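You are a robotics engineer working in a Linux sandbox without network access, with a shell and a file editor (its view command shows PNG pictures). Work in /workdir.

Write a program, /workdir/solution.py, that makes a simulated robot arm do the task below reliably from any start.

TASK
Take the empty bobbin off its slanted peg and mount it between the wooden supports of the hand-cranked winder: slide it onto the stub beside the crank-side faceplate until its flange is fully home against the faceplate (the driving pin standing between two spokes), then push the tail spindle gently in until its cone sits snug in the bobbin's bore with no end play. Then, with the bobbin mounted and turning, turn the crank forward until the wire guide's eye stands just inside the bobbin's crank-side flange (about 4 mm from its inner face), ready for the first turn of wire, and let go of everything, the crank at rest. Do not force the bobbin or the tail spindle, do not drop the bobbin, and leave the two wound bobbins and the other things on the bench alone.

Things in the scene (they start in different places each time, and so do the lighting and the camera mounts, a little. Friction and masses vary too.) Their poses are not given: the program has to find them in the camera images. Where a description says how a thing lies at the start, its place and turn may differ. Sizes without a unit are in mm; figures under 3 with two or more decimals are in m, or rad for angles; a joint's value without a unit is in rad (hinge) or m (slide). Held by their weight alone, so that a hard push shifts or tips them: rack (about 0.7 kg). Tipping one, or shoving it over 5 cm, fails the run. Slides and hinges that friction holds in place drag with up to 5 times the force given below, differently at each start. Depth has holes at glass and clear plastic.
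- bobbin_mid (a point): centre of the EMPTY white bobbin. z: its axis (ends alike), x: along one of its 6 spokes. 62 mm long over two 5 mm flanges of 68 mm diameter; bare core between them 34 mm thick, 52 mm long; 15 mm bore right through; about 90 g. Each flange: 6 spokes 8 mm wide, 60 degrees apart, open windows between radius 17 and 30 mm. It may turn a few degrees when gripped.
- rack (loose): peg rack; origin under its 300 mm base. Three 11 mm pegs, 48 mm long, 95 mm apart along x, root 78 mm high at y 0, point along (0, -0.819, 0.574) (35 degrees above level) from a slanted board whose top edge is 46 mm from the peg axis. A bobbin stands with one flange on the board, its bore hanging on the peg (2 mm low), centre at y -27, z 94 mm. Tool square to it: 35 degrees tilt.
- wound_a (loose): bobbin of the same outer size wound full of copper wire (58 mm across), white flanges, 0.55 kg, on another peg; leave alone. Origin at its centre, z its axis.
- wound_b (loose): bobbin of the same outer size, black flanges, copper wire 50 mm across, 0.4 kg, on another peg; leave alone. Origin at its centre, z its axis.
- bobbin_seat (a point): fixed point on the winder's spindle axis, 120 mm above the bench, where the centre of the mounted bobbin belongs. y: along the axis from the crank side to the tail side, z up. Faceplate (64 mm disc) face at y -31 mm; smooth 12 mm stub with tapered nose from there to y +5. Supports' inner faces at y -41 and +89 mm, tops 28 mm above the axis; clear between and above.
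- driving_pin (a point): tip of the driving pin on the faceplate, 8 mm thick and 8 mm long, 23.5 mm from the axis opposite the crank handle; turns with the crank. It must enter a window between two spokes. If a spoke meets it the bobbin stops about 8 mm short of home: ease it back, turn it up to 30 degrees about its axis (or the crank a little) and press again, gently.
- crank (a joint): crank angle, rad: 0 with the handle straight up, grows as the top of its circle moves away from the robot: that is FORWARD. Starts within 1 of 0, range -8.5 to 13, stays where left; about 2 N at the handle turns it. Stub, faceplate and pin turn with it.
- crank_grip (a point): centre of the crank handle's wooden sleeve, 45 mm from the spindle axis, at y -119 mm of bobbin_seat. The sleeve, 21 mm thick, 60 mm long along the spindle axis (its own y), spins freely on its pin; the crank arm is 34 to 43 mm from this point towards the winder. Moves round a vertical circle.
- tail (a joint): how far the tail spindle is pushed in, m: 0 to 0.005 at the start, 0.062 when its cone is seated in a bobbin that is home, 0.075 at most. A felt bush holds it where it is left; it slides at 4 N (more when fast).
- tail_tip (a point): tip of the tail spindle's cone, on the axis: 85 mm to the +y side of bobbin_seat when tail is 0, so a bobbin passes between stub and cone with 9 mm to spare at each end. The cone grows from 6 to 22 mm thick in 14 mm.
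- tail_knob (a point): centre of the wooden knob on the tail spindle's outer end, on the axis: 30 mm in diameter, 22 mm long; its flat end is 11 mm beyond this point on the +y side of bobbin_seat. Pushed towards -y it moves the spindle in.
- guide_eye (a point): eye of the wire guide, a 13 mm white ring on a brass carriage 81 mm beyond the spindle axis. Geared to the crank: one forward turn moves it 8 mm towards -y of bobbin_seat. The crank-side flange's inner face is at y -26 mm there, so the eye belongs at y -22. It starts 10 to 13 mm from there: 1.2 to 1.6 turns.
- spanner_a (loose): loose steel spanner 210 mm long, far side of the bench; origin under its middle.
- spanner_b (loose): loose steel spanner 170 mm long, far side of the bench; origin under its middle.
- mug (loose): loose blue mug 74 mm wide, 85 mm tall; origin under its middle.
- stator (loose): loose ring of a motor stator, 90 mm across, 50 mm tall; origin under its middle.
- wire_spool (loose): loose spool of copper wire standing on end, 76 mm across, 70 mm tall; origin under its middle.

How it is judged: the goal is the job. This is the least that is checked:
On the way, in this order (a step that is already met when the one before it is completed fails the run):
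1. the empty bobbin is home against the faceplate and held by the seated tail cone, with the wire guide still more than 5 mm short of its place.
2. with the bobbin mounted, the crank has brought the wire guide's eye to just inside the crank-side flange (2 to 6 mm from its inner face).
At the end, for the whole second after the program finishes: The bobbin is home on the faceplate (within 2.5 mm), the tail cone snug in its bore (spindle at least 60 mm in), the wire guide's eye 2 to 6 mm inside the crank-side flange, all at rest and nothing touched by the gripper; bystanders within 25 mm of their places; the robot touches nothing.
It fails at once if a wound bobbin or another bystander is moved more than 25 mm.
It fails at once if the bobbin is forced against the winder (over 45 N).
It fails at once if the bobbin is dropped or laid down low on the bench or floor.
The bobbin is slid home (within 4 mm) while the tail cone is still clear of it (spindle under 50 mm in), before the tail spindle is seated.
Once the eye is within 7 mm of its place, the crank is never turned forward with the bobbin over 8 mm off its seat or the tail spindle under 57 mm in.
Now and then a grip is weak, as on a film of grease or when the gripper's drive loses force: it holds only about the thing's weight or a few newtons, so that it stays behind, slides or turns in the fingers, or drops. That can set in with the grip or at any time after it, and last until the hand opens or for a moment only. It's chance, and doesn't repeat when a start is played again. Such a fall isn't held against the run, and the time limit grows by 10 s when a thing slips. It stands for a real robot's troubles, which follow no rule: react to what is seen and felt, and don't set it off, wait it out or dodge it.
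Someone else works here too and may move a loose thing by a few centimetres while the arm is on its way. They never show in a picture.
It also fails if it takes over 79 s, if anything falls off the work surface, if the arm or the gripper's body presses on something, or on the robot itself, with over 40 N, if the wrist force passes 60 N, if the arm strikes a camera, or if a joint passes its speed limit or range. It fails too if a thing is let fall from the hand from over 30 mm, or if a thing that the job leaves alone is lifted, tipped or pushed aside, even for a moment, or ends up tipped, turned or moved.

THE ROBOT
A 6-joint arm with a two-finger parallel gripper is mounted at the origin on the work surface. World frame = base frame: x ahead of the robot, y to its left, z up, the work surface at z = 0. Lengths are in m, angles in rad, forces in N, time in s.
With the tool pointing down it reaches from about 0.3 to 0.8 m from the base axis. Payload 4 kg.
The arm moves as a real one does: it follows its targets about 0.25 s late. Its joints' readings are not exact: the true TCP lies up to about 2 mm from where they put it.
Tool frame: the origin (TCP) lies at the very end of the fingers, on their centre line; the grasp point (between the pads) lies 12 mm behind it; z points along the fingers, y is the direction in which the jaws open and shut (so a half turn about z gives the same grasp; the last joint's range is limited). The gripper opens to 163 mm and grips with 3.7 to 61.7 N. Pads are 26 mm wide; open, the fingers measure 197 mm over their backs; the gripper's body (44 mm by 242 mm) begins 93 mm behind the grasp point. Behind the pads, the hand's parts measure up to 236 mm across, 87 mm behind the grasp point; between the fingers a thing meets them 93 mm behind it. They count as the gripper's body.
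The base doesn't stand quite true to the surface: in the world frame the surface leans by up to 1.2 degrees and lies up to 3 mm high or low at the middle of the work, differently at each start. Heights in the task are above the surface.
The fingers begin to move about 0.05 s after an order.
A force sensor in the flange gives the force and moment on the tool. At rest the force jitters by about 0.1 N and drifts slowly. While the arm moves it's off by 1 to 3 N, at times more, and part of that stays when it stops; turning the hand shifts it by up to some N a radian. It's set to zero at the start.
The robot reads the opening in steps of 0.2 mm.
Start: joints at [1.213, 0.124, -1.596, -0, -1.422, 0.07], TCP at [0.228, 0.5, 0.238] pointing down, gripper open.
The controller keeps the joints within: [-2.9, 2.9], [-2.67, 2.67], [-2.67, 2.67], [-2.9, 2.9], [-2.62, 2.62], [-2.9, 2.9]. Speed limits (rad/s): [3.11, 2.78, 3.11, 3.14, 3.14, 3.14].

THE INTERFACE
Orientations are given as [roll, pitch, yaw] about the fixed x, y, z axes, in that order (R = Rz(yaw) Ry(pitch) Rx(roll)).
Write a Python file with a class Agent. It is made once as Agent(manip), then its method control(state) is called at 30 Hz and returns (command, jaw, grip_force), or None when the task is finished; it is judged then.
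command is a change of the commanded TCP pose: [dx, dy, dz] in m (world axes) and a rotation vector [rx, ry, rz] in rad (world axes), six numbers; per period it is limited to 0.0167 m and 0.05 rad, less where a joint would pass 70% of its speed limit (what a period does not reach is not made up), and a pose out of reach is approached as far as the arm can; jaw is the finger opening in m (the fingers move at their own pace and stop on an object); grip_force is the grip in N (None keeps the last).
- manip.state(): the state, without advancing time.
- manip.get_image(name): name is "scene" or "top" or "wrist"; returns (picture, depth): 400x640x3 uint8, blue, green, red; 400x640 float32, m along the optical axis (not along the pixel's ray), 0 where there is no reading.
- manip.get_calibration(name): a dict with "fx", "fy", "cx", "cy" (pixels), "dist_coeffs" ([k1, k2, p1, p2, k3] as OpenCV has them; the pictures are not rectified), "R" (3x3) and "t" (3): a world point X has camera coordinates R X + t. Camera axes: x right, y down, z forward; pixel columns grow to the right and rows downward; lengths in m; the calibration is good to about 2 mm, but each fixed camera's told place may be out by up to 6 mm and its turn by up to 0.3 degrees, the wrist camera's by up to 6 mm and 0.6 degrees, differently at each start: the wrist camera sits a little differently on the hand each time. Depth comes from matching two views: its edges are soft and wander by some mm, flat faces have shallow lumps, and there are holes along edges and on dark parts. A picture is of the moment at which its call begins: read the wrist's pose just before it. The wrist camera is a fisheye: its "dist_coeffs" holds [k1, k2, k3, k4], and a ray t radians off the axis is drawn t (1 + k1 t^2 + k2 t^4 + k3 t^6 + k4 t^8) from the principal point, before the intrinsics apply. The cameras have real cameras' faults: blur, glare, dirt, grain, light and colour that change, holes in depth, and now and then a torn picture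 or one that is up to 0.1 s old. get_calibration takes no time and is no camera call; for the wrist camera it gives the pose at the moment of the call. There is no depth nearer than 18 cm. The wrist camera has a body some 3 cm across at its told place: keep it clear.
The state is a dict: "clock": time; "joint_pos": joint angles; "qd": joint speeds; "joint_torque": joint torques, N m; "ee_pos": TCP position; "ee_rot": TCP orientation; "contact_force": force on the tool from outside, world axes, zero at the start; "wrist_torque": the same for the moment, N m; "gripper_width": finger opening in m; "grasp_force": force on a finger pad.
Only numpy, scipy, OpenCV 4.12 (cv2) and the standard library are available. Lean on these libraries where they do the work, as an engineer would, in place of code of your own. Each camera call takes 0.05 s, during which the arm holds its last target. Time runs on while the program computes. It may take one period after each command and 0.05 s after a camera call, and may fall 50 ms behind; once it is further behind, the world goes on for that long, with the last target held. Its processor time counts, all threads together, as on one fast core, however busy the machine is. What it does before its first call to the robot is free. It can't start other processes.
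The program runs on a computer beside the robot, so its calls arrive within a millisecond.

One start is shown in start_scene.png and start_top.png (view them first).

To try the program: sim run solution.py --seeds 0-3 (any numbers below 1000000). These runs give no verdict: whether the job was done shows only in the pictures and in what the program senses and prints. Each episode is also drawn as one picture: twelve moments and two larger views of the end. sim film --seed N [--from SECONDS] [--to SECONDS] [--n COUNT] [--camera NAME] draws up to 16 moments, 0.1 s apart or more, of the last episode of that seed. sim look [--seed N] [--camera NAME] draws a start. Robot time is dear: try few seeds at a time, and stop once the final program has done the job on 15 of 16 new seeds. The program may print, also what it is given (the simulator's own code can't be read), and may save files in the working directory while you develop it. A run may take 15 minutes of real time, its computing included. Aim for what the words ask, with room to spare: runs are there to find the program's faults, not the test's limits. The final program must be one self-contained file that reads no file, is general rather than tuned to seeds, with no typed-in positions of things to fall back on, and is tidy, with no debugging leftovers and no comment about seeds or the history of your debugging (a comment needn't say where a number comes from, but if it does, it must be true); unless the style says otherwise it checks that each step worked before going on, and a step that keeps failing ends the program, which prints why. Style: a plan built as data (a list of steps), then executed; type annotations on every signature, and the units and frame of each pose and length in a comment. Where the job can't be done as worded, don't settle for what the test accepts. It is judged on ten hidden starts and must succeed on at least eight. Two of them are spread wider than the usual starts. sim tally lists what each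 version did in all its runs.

View /workdir/start_scene.png

View /workdir/start_top.png

```bash
cd /workdir; ls -la; sim --help; sim run --help; sim look --help; nproc; python3 -V; python3 -c "import matplotlib"
```

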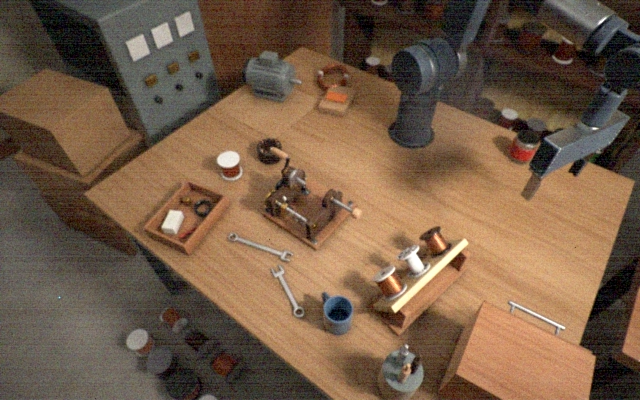

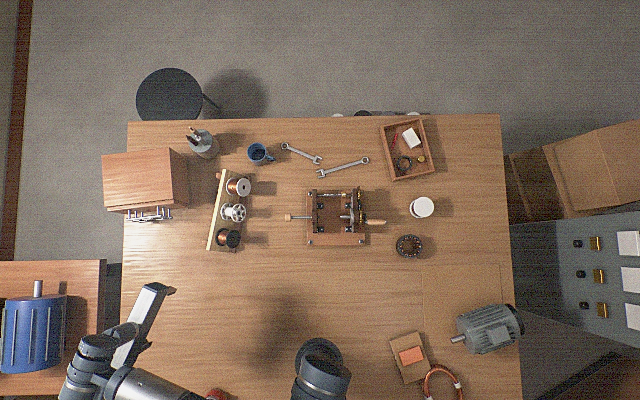

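```text
total 1064
drwxr-xr-x  3 agent agent   4096 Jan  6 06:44 .
drwxr-xr-x 23 root  root    4096 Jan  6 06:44 ..
drwxr-xr-x  2 agent agent   4096 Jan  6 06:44 pics
-rw-r--r--  1 agent agent 506309 Jan  1  1970 start_scene.png
-rw-r--r--  1 agent agent 568932 Jan  1  1970 start_top.png
usage: sim [-h] {run,look,film,tally} ...

positional arguments:
  {run,look,film,tally}

options:
  -h, --help            show this help message and exit
usage: sim run [-h] [--seeds SEEDS] [--film] program

positional arguments:
  program

options:
  -h, --help     show this help message and exit
  --seeds SEEDS
  --film
usage: sim look [-h] [--seed SEED] [--camera CAMERA]

options:
  -h, --help       show this help message and exit
  --seed SEED
  --camera CAMERA
4
Python 3.13.15
Traceback (most recent call last):
  File "<string>", line 1, in <module>
    import matplotlib
ModuleNotFoundError: No module named 'matplotlib'
```

```bash
cd /workdir; for s in 1 2 3 4 5 6; do sim look --seed $s --camera top; done; sim look --seed 1 --camera wrist; ls pics; sim tally
```

```text
picture: /workdir/pics/look_1.png
picture: /workdir/pics/look_2.png
picture: /workdir/pics/look_3.png
picture: /workdir/pics/look_4.png
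picture: /workdir/pics/look_5.png
picture: /workdir/pics/look_6.png
picture: /workdir/pics/look_7.png
look_1.png
look_2.png
look_3.png
look_4.png
look_5.png
look_6.png
look_7.png
no runs yet
```

```bash
cd /workdir; python3 -c "
import cv2,numpy as np
ims=[cv2.imread(f'pics/look_{i}.png') for i in range(1,7)]
print(ims[0].shape)
ims=[cv2.resize(i[90:310,150:480],None,fx=2.4,fy=2.4,interpolation=cv2.INTER_CUBIC) for i in ims]
cv2.imwrite('m.png',np.vstack([np.hstack(ims[i:i+2]) for i in (0,2,4)]))"
```

View /workdir/m.png

View /workdir/pics/look_7.png

```text
(400, 640, 3)
```

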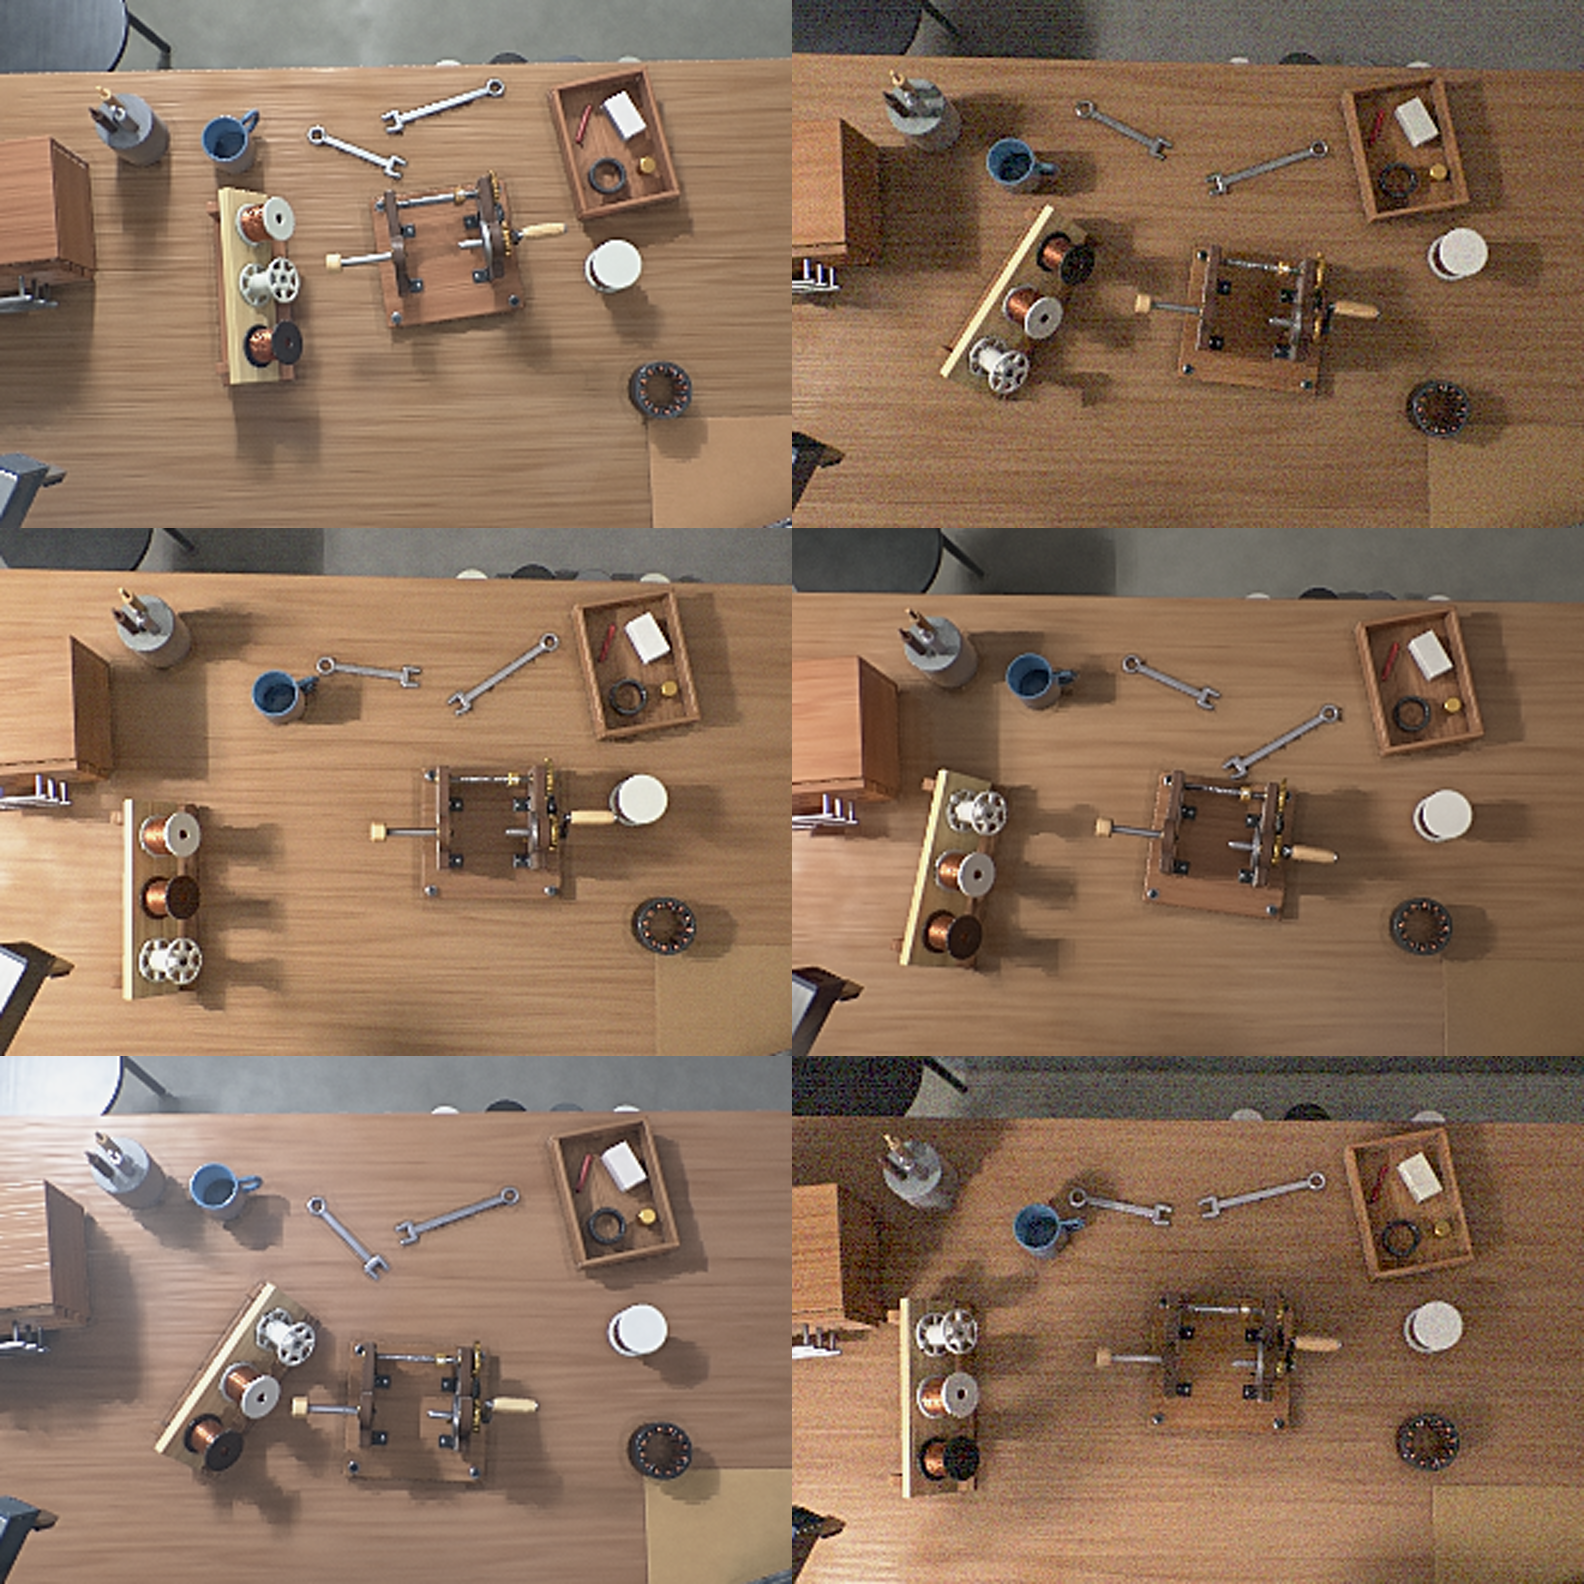

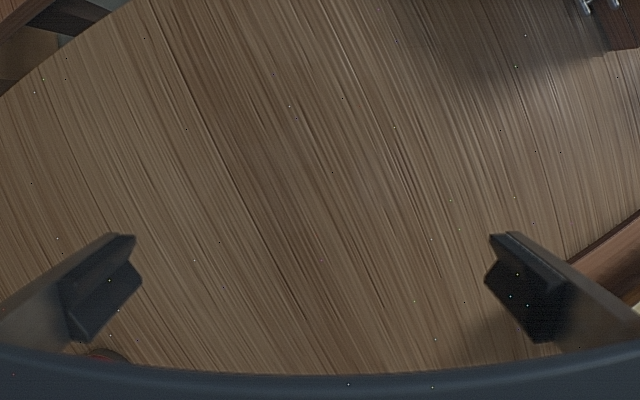

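```bash
cd /workdir; mkdir -p data; cat > probe0.py <<'E'
import numpy as np, pickle, time, os
class Agent:
    def __init__(s, m): s.m=m
    def control(s, st):
        d={'st':st}
        for n in ('top','scene','wrist'):
            d[n]=(s.m.get_calibration(n),)+tuple(s.m.get_image(n))
        np.set_printoptions(precision=4,suppress=True)
        print(st)
        for n in ('top','scene','wrist'): print(n,d[n][0])
        k=len([f for f in os.listdir('/workdir/data') if f.startswith('a')])
        pickle.dump(d,open(f'/workdir/data/a{k}.pkl','wb'))
        return None
E
time sim run probe0.py --seeds 1; ls data pics
```

```text
seed 1: ran (1.45 s)
  peaks (forces smoothed over 0.04 s; joint_speed as a share of its limit): {'wrist_N': 0.02, 'joint_speed': 0.0}
  printed:
    {'clock': 0.0, 'joint_pos': array([ 1.2133,  0.1243, -1.597 ,  0.    , -1.4218,  0.0703]), 'qd': array([-0.0002,  0.0001, -0.0001,  0.0002,  0.0002,  0.0008]), 'joint_torque': array([ -0.4922, -28.5262,  23.5221,  -0.8762,   0.0168,   0.0049]), 'ee_pos': array([0.228 , 0.5   , 0.2377]), 'ee_rot': array([3.1415, 0.0016, 1.143 ]), 'contact_force': array([0., 0., 0.]), 'wrist_torque': array([0.0121, 0.0081, 0.0046]), 'grasp_force': 0.0, 'gripper_width': 0.163328}
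    top {'fx': 381.4611111111111, 'fy': 381.4611111111111, 'cx': 319.5, 'cy': 199.5, 'dist_coeffs': array([-0.,  0.,  0.,  0.,  0.]), 'R': array([[-0.0201, -0.9998, -0.0026],
           [-0.9936,  0.0203, -0.1114],
           [ 0.1115,  0.0003, -0.9938]]), 't': array([0.0037, 0.6015, 1.438 ])}
    scene {'fx': 392.82, 'fy': 392.22, 'cx': 321.86, 'cy': 203.25, 'dist_coeffs': array([-0.0536,  0.0599,  0.0004,  0.0013, -0.0205]), 'R': array([[-0.6306,  0.776 ,  0.0153],
           [ 0.6077,  0.5059, -0.6121],
           [-0.4827, -0.3767, -0.7906]]), 't': array([ 0.3658, -0.2919,  1.4825])}
    wrist {'fx': 419.3, 'fy': 419.0, 'cx': 319.5, 'cy': 199.5, 'dist_coeffs': array([-0.012,  0.   ,  0.   ,  0.   ]), 'R': array([[ 0.9098, -0.415 ,  0.0011],
           [-0.4041, -0.8852,  0.2304],
           [-0.0946, -0.2101, -0.9731]]), 't': array([-0.0005,  0.5043,  0.5425])}
1 run
data:
a0.pkl

pics:
look_1.png
look_2.png
look_3.png
look_4.png
look_5.png
look_6.png
look_7.png

real	0m13.452s
user	0m0.037s
sys	0m0.050s
```

```bash
cd /workdir; cat > u.py <<'E'
import numpy as np, pickle, cv2
from scipy.spatial.transform import Rotation as Rot
np.set_printoptions(precision=4,suppress=True,linewidth=160)
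def cloud(cal,dep,fish):
    K=np.array([[cal['fx'],0,cal['cx']],[0,cal['fy'],cal['cy']],[0,0,1]])
    uv=np.dstack(np.meshgrid(np.arange(640.),np.arange(400.))).reshape(-1,1,2)
    D=np.array(cal['dist_coeffs'],float)
    n=(cv2.fisheye.undistortPoints(uv,K,D) if fish else cv2.undistortPoints(uv,K,D)).reshape(400,640,2)
    P=np.dstack([n*dep[...,None],dep])
    return (P-cal['t'])@cal['R']
def cm(z,lo,hi,valid=None):
    im=cv2.applyColorMap(np.clip((z-lo)/(hi-lo)*255,0,255).astype(np.uint8),cv2.COLORMAP_TURBO)
    if valid is not None: im[~valid]=0
    return im
E
python3 -c "
from u import *
d=pickle.load(open('data/a0.pkl','rb'))
st=d['st'];Rt=Rot.from_euler('xyz',st['ee_rot']).as_matrix()
c=d['wrist'][0]
print('cam in tool',Rt.T@(-c['R'].T@c['t']-st['ee_pos']));print(Rt.T@c['R'].T)
o=[]
for n in ('top','scene'):
  c,im,dep=d[n];P=cloud(c,dep,0); print(-c['R'].T@c['t'])
  o.append(cv2.resize(cm(P[...,2],-.02,.2,dep>0)[90:340,150:500],None,fx=2.4,fy=2.4,interpolation=0))
c,im,dep=d['wrist']
w=cv2.resize(cm(dep,.15,.5,dep>0),(840,525));w2=cv2.resize(im,(840,525))
cv2.imwrite('m.png',np.vstack([np.hstack(o),np.hstack([w,w2])]))
"
```

View /workdir/m.png

```text
cam in tool [ 0.0659  0.0002 -0.1742]
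[[-0.0002 -0.9735 -0.2288]
 [ 1.     -0.0004  0.001 ]
 [-0.001  -0.2288  0.9735]]
[ 0.4374 -0.009   1.4961]
[1.1237 0.4223 0.9878]
```

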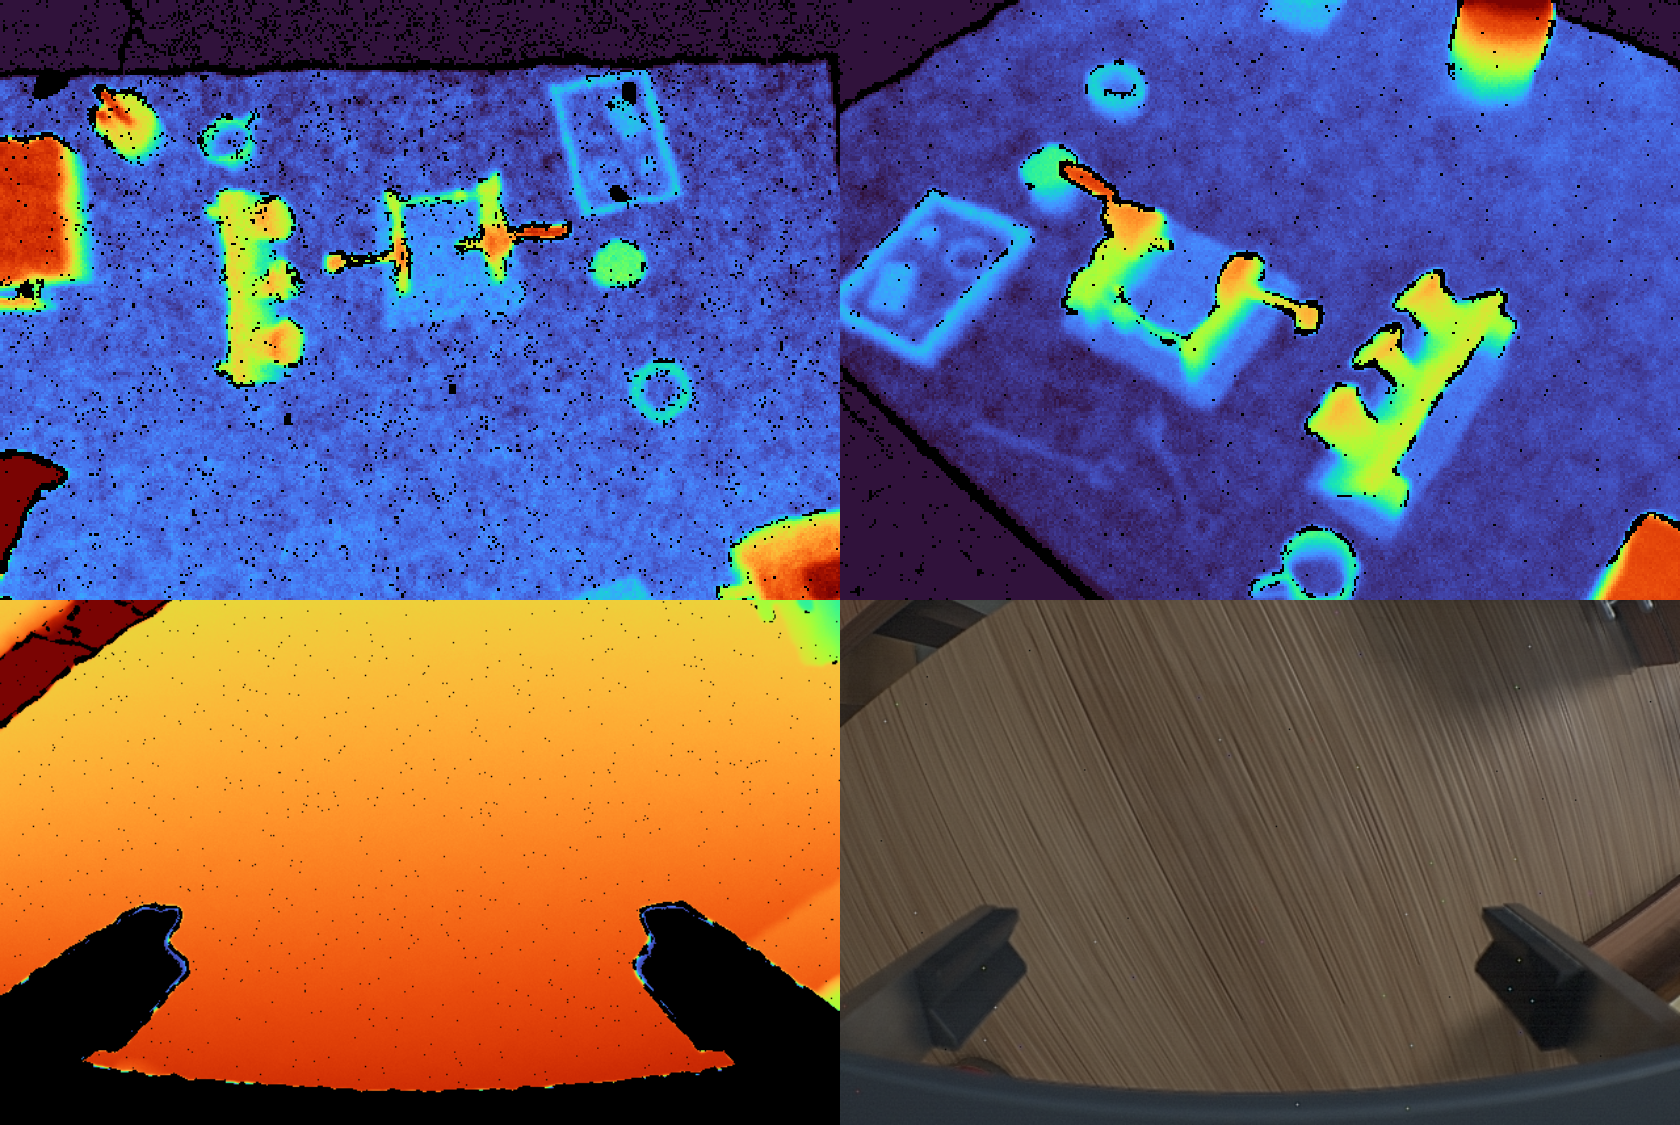

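```bash
cd /workdir; cat > probe1.py <<'E'
import numpy as np, pickle, os
from scipy.spatial.transform import Rotation as Rot
def ori(yaw,tx=0,ty=0):
    return Rot.from_euler('z',yaw,degrees=True)*Rot.from_euler('x',np.pi)*Rot.from_euler('xy',[tx,ty],degrees=True)
class Agent:
    def __init__(s, m): s.m=m; s.g=s.run(); s.jaw=.163; s.log=[]
    def control(s, st):
        s.st=st
        s.log.append((st['clock'],*st['ee_pos'],*getattr(s,'p',st['ee_pos']),*st['contact_force'],st['gripper_width']))
        return next(s.g,None)
    def move(s,p,R):
        p0,R0=s.p.copy(),s.R; rv=(R*R0.inv()).as_rotvec()
        n=int(30*max(.5,1.5*np.linalg.norm(p-p0)/.35,1.5*np.linalg.norm(rv)/1.2)); a=0
        for i in range(1,n+1):
            u=i/n;b=u*u*(3-2*u); s.p=p0+(p-p0)*b
            yield np.r_[(p-p0)*(b-a),rv*(b-a)],s.jaw,20.
            a=b
        s.R=R
        for i in range(20): yield np.zeros(6),s.jaw,20.
    def snap(s,n):
        return (s.m.get_calibration(n),)+tuple(s.m.get_image(n))+(s.m.state(),)
    def run(s):
        s.p=np.array(s.st['ee_pos']); s.R=Rot.from_euler('xyz',s.st['ee_rot'])
        d={n:s.snap(n) for n in ('top','scene','wrist')}; d['v']=[]
        W=np.array([.55,-.03,0]);K=np.array([.5,.33,0])
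        for p,R,j in [(K+[-.1,.05,.28],ori(80),.163),(K+[0,-.03,.22],ori(80),.163),(K+[0,0.06,.22],ori(80,0,-35),.163),(W+[0,0,.25],ori(90),.163),(W+[0,0.02,.2],ori(90),.163),(W+[0,-.06,.21],ori(90),.1),(W+[0,.08,.21],ori(90,0,-30),.163),(W+[0,-.05,.21],ori(90,0,25),.163),(W+[-.05,0,.21],ori(0,0,30),.163),(W+[0,0,.21],ori(0,0,0),.034),(W+[0,0,.21],ori(-90,0,0),.163)]:
            s.jaw=j
            yield from s.move(np.array(p),R)
            d['v'].append(s.snap('wrist'))
            print(s.st['clock'],(s.st['ee_pos']-s.p).round(4),s.st['contact_force'].round(2),s.st['joint_pos'].round(2))
        d['log']=np.array(s.log)
        k=len([f for f in os.listdir('/workdir/data') if f.startswith('b')])
        pickle.dump(d,open(f'/workdir/data/b{k}.pkl','wb'))
E
time sim run probe1.py --seeds 1; python3 -c "
from u import *
d=pickle.load(open('data/b0.pkl','rb'))
v=[x[1] for x in d['v']]+[d['wrist'][1]]
cv2.imwrite('m.png',np.vstack([np.hstack(v[i:i+3]) for i in range(0,12,3)]))"
```

View /workdir/m.png

```text
seed 1: ran (20.67 s)
  peaks (forces smoothed over 0.04 s; joint_speed as a share of its limit): {'wrist_N': 1.62, 'joint_speed': 0.54}
  printed:
    1.7167 [-0.0002  0.0007  0.0007] [ 0.58  1.02 -0.03] [ 0.83  0.12 -1.52  0.   -1.5  -0.57]
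    3.0333 [-0.0004  0.0011  0.0014] [0.74 1.33 0.3 ] [ 0.61  0.22 -1.52  0.   -1.4  -0.79]
    4.4833 [ 0.0006 -0.      0.0022] [1.01 2.42 0.14] [ 0.87  0.88 -0.76 -0.32 -2.01 -0.58]
    7.0 [0.    0.001 0.001] [1.53 1.95 0.12] [ 0.02  0.12 -1.57  0.   -1.45 -1.55]
    8.2167 [0.0003 0.0004 0.0013] [1.33 1.53 0.22] [ 0.05  0.14 -1.65  0.   -1.35 -1.52]
    9.4333 [0.0002 0.0012 0.0007] [ 1.15  1.93 -0.17] [-0.09  0.16 -1.61  0.   -1.37 -1.66]
    10.7833 [ 0.0003 -0.0008  0.0013] [1.41 2.93 0.3 ] [ 0.43  0.28 -1.61 -0.47 -1.5  -1.04]
    12.6667 [0.0002 0.0012 0.0011] [ 0.9   1.1  -0.36] [-0.33  0.28 -1.5   0.41 -1.52 -1.95]
    15.3167 [0.0001 0.0002 0.0007] [-4.7  -0.32 -1.67] [ 0.03 -0.49 -2.28 -0.02 -0.83  0.04]
    16.6667 [-0.0001  0.0006  0.0018] [-4.24  0.04  0.03] [ 0.02  0.13 -1.64 -0.   -1.36  0.02]
    19.3167 [0.0001 0.0004 0.0007] [-4.96  4.48  0.05] [ 0.02  0.14 -1.63 -0.   -1.37  1.59]
seed 1 drawn, picture: /workdir/pics/film_2_1.png
1 run

real	1m21.697s
user	0m0.070s
sys	0m0.020s
```

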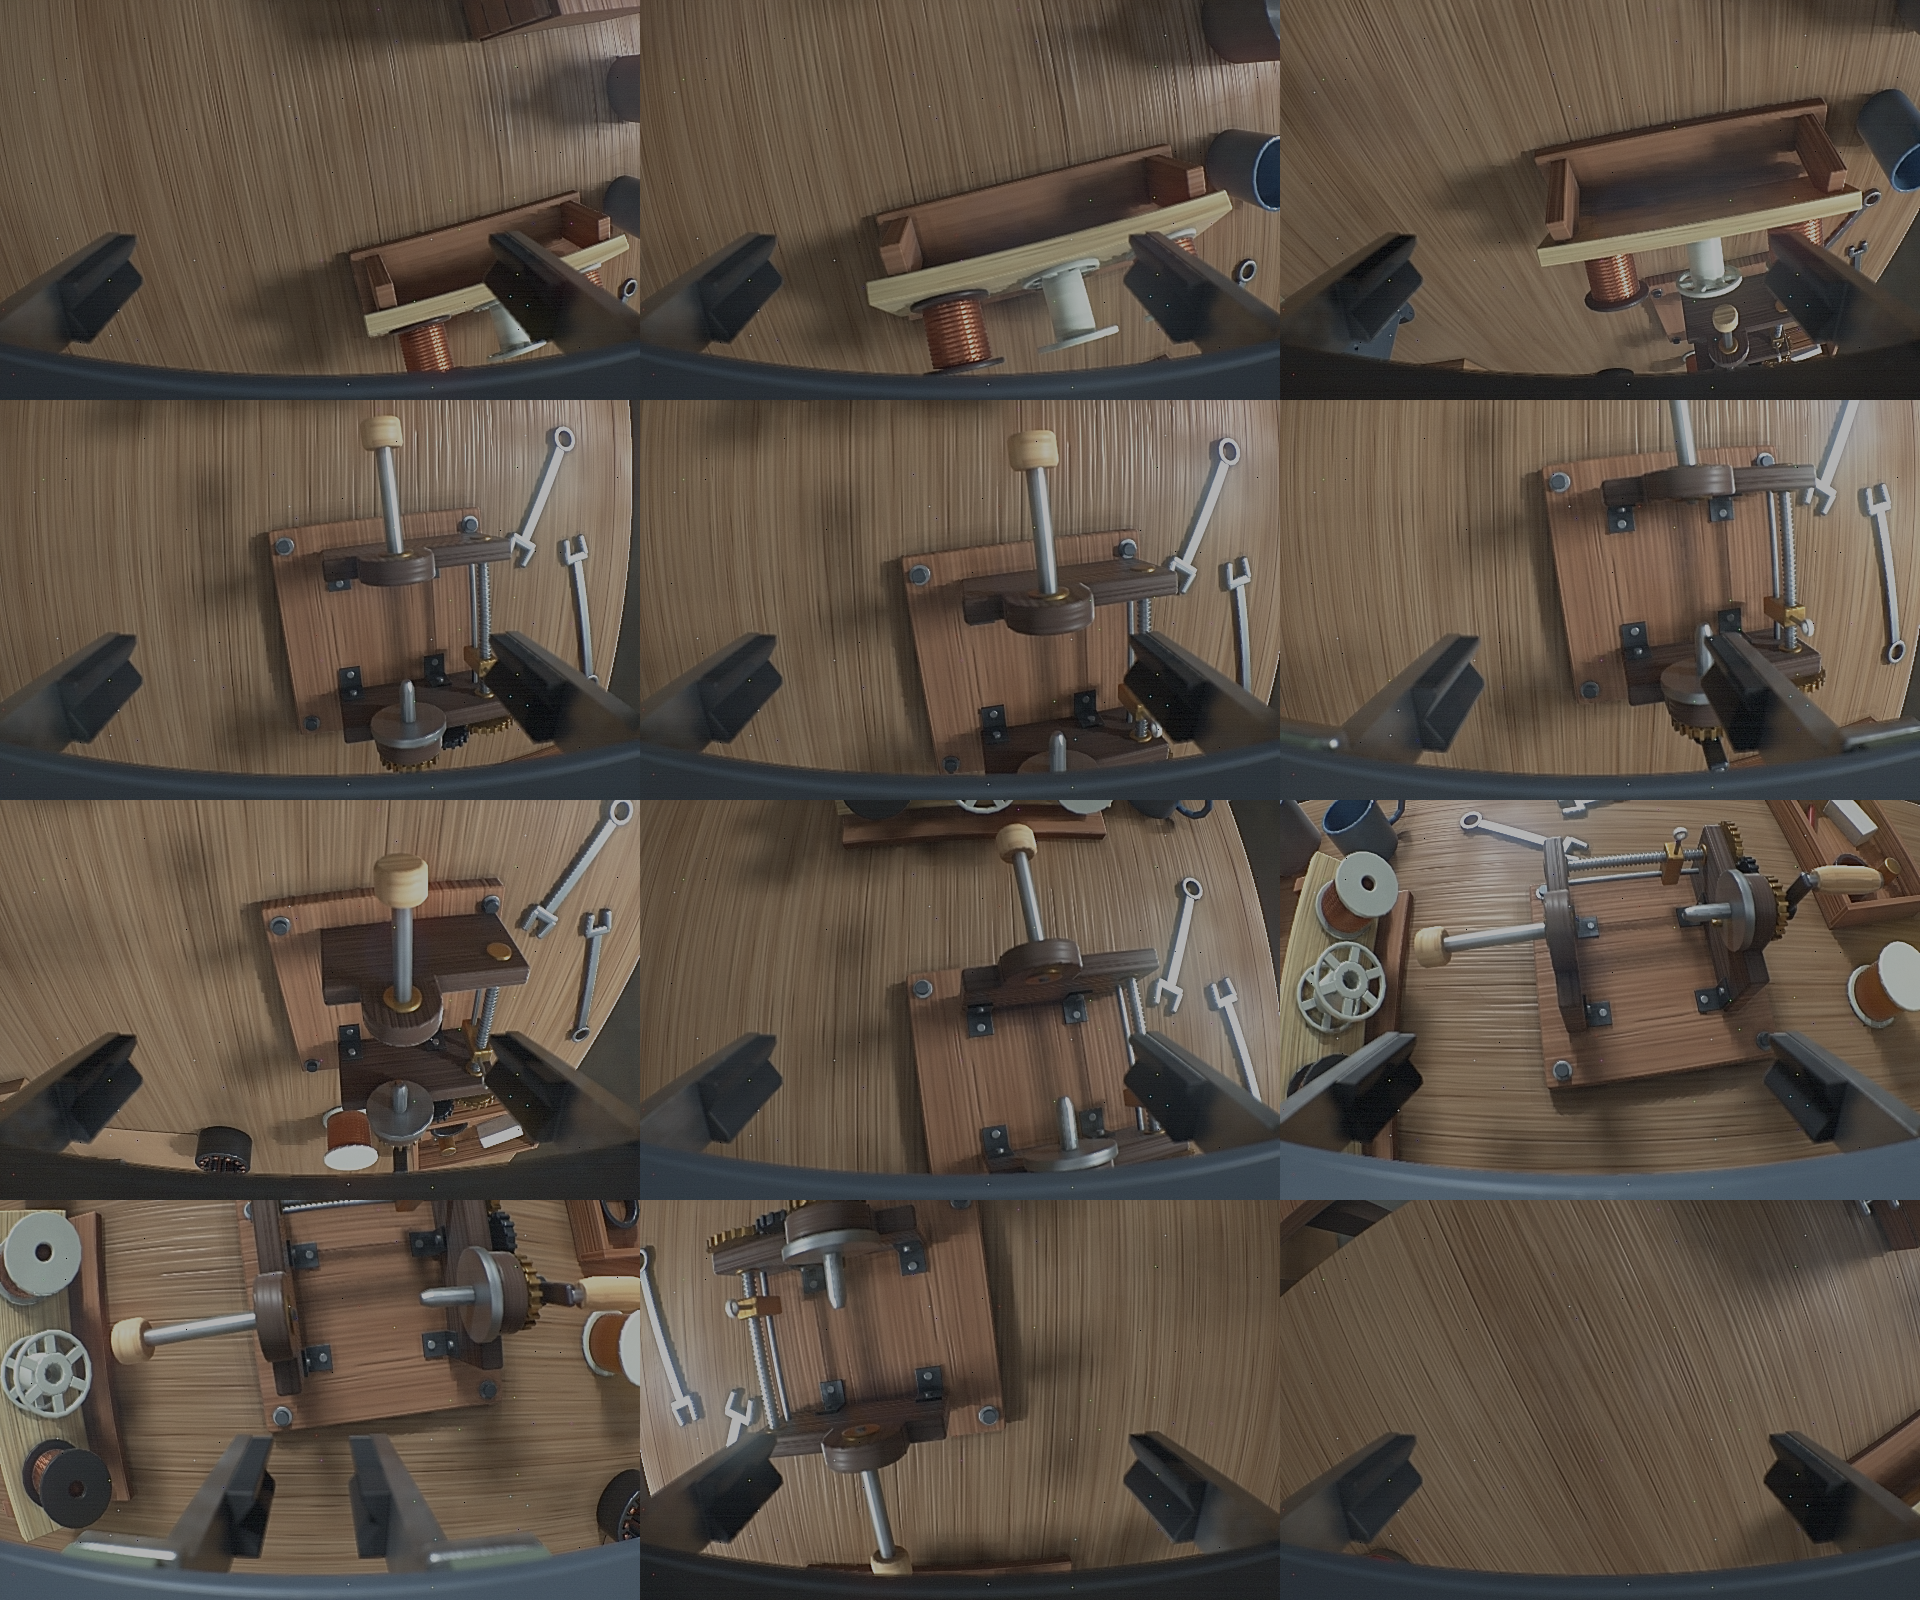

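```bash
cd /workdir; python3 -c "
from u import *
d=pickle.load(open('data/b0.pkl','rb'))
v=d['v']
g=lambda im:(255*(im/255.)**.7).astype(np.uint8)
cv2.imwrite('m.png',np.vstack([cv2.resize(g(v[i][1]),None,fx=2.6,fy=2.6,interpolation=cv2.INTER_CUBIC) for i in (8,9)]))
o=[]
for i in (8,9,10,3,1,5):
  c,im,dep,st=v[i];P=cloud(c,dep,1);o.append(cv2.resize(cm(P[...,2],-.01,.19,dep>0),None,fx=1.4,fy=1.4))
cv2.imwrite('m2.png',np.vstack([np.hstack(o[i:i+2]) for i in (0,2,4)]))
L=d['log'];print(L[50:100:2])
"
```

View /workdir/m.png

View /workdir/m2.png

```text
[[ 1.8667  0.4001  0.3804  0.2808  0.4074  0.3741  0.2756 -0.0507  1.3371  0.1561  0.1631]
 [ 1.9333  0.4007  0.3798  0.2805  0.4189  0.3649  0.2687  0.4956  1.6062 -0.0445  0.1631]
 [ 2.      0.4035  0.3774  0.2797  0.4336  0.3531  0.2598 -0.4161  1.4997  0.4094  0.1631]
 [ 2.0667  0.4105  0.3737  0.2775  0.45    0.34    0.25   -0.6341  1.6966  0.519   0.1631]
 [ 2.1333  0.4207  0.3669  0.2726  0.4664  0.3269  0.2402 -1.0935  2.8824  0.4506  0.1631]
 [ 2.2     0.4327  0.3574  0.2653  0.4811  0.3151  0.2313  0.9287  1.917  -0.4501  0.1631]
 [ 2.2667  0.4462  0.3464  0.2567  0.4926  0.3059  0.2244  1.0777  1.0155  0.8727  0.1631]
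 [ 2.3333  0.46    0.335   0.2476  0.4991  0.3007  0.2205  1.1272  0.9004  0.5689  0.1631]
 [ 2.4     0.4722  0.3238  0.2384  0.5     0.3     0.22    1.3675  0.162   0.7454  0.1631]
 [ 2.4667  0.4817  0.3143  0.2302  0.5     0.3     0.22    1.2633 -0.179  -0.5765  0.1631]
 [ 2.5333  0.4885  0.3079  0.2249  0.5     0.3     0.22    0.8275  0.9836 -0.58    0.1631]
 [ 2.6     0.493   0.3045  0.2226  0.5     0.3     0.22    0.7094  1.0442 -0.5773  0.1631]
 [ 2.6667  0.4959  0.303   0.2223  0.5     0.3     0.22    0.6145  0.7418  0.1382  0.1631]
 [ 2.7333  0.4976  0.3024  0.2225  0.5     0.3     0.22    0.1021  1.1136 -0.1649  0.1631]
 [ 2.8     0.4986  0.302   0.2227  0.5     0.3     0.22    0.3468  1.3212 -0.0109  0.1631]
 [ 2.8667  0.4991  0.3017  0.2224  0.5     0.3     0.22    0.3205  1.401   0.125   0.1631]
 [ 2.9333  0.4993  0.3015  0.222   0.5     0.3     0.22   -0.0656  1.0528  0.1743  0.1631]
 [ 3.      0.4995  0.3013  0.2216  0.5     0.3     0.22   -0.0833  0.9907  0.1733  0.1631]
 [ 3.1167  0.4998  0.3009  0.2211  0.5     0.3005  0.22    0.6182  1.2228  0.2344  0.1631]
 [ 3.1833  0.4999  0.3008  0.2209  0.5     0.3046  0.22    0.3539  1.3689  0.1684  0.1631]
 [ 3.25    0.5005  0.3014  0.221   0.5     0.3118  0.22    1.3023  1.0277 -0.6006  0.1631]
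 [ 3.3167  0.5009  0.3015  0.2217  0.5     0.3215  0.22    0.1948 -0.0192 -0.0746  0.1631]
 [ 3.3833  0.501   0.3039  0.2227  0.5     0.3329  0.22    0.3033 -1.2191 -0.0032  0.1631]
 [ 3.45    0.5011  0.3097  0.2234  0.5     0.345   0.22    0.6816  0.1501  0.7675  0.1631]
 [ 3.5167  0.5013  0.3177  0.2237  0.5     0.3571  0.22   -0.5203  0.2178  0.6176  0.1631]]
```

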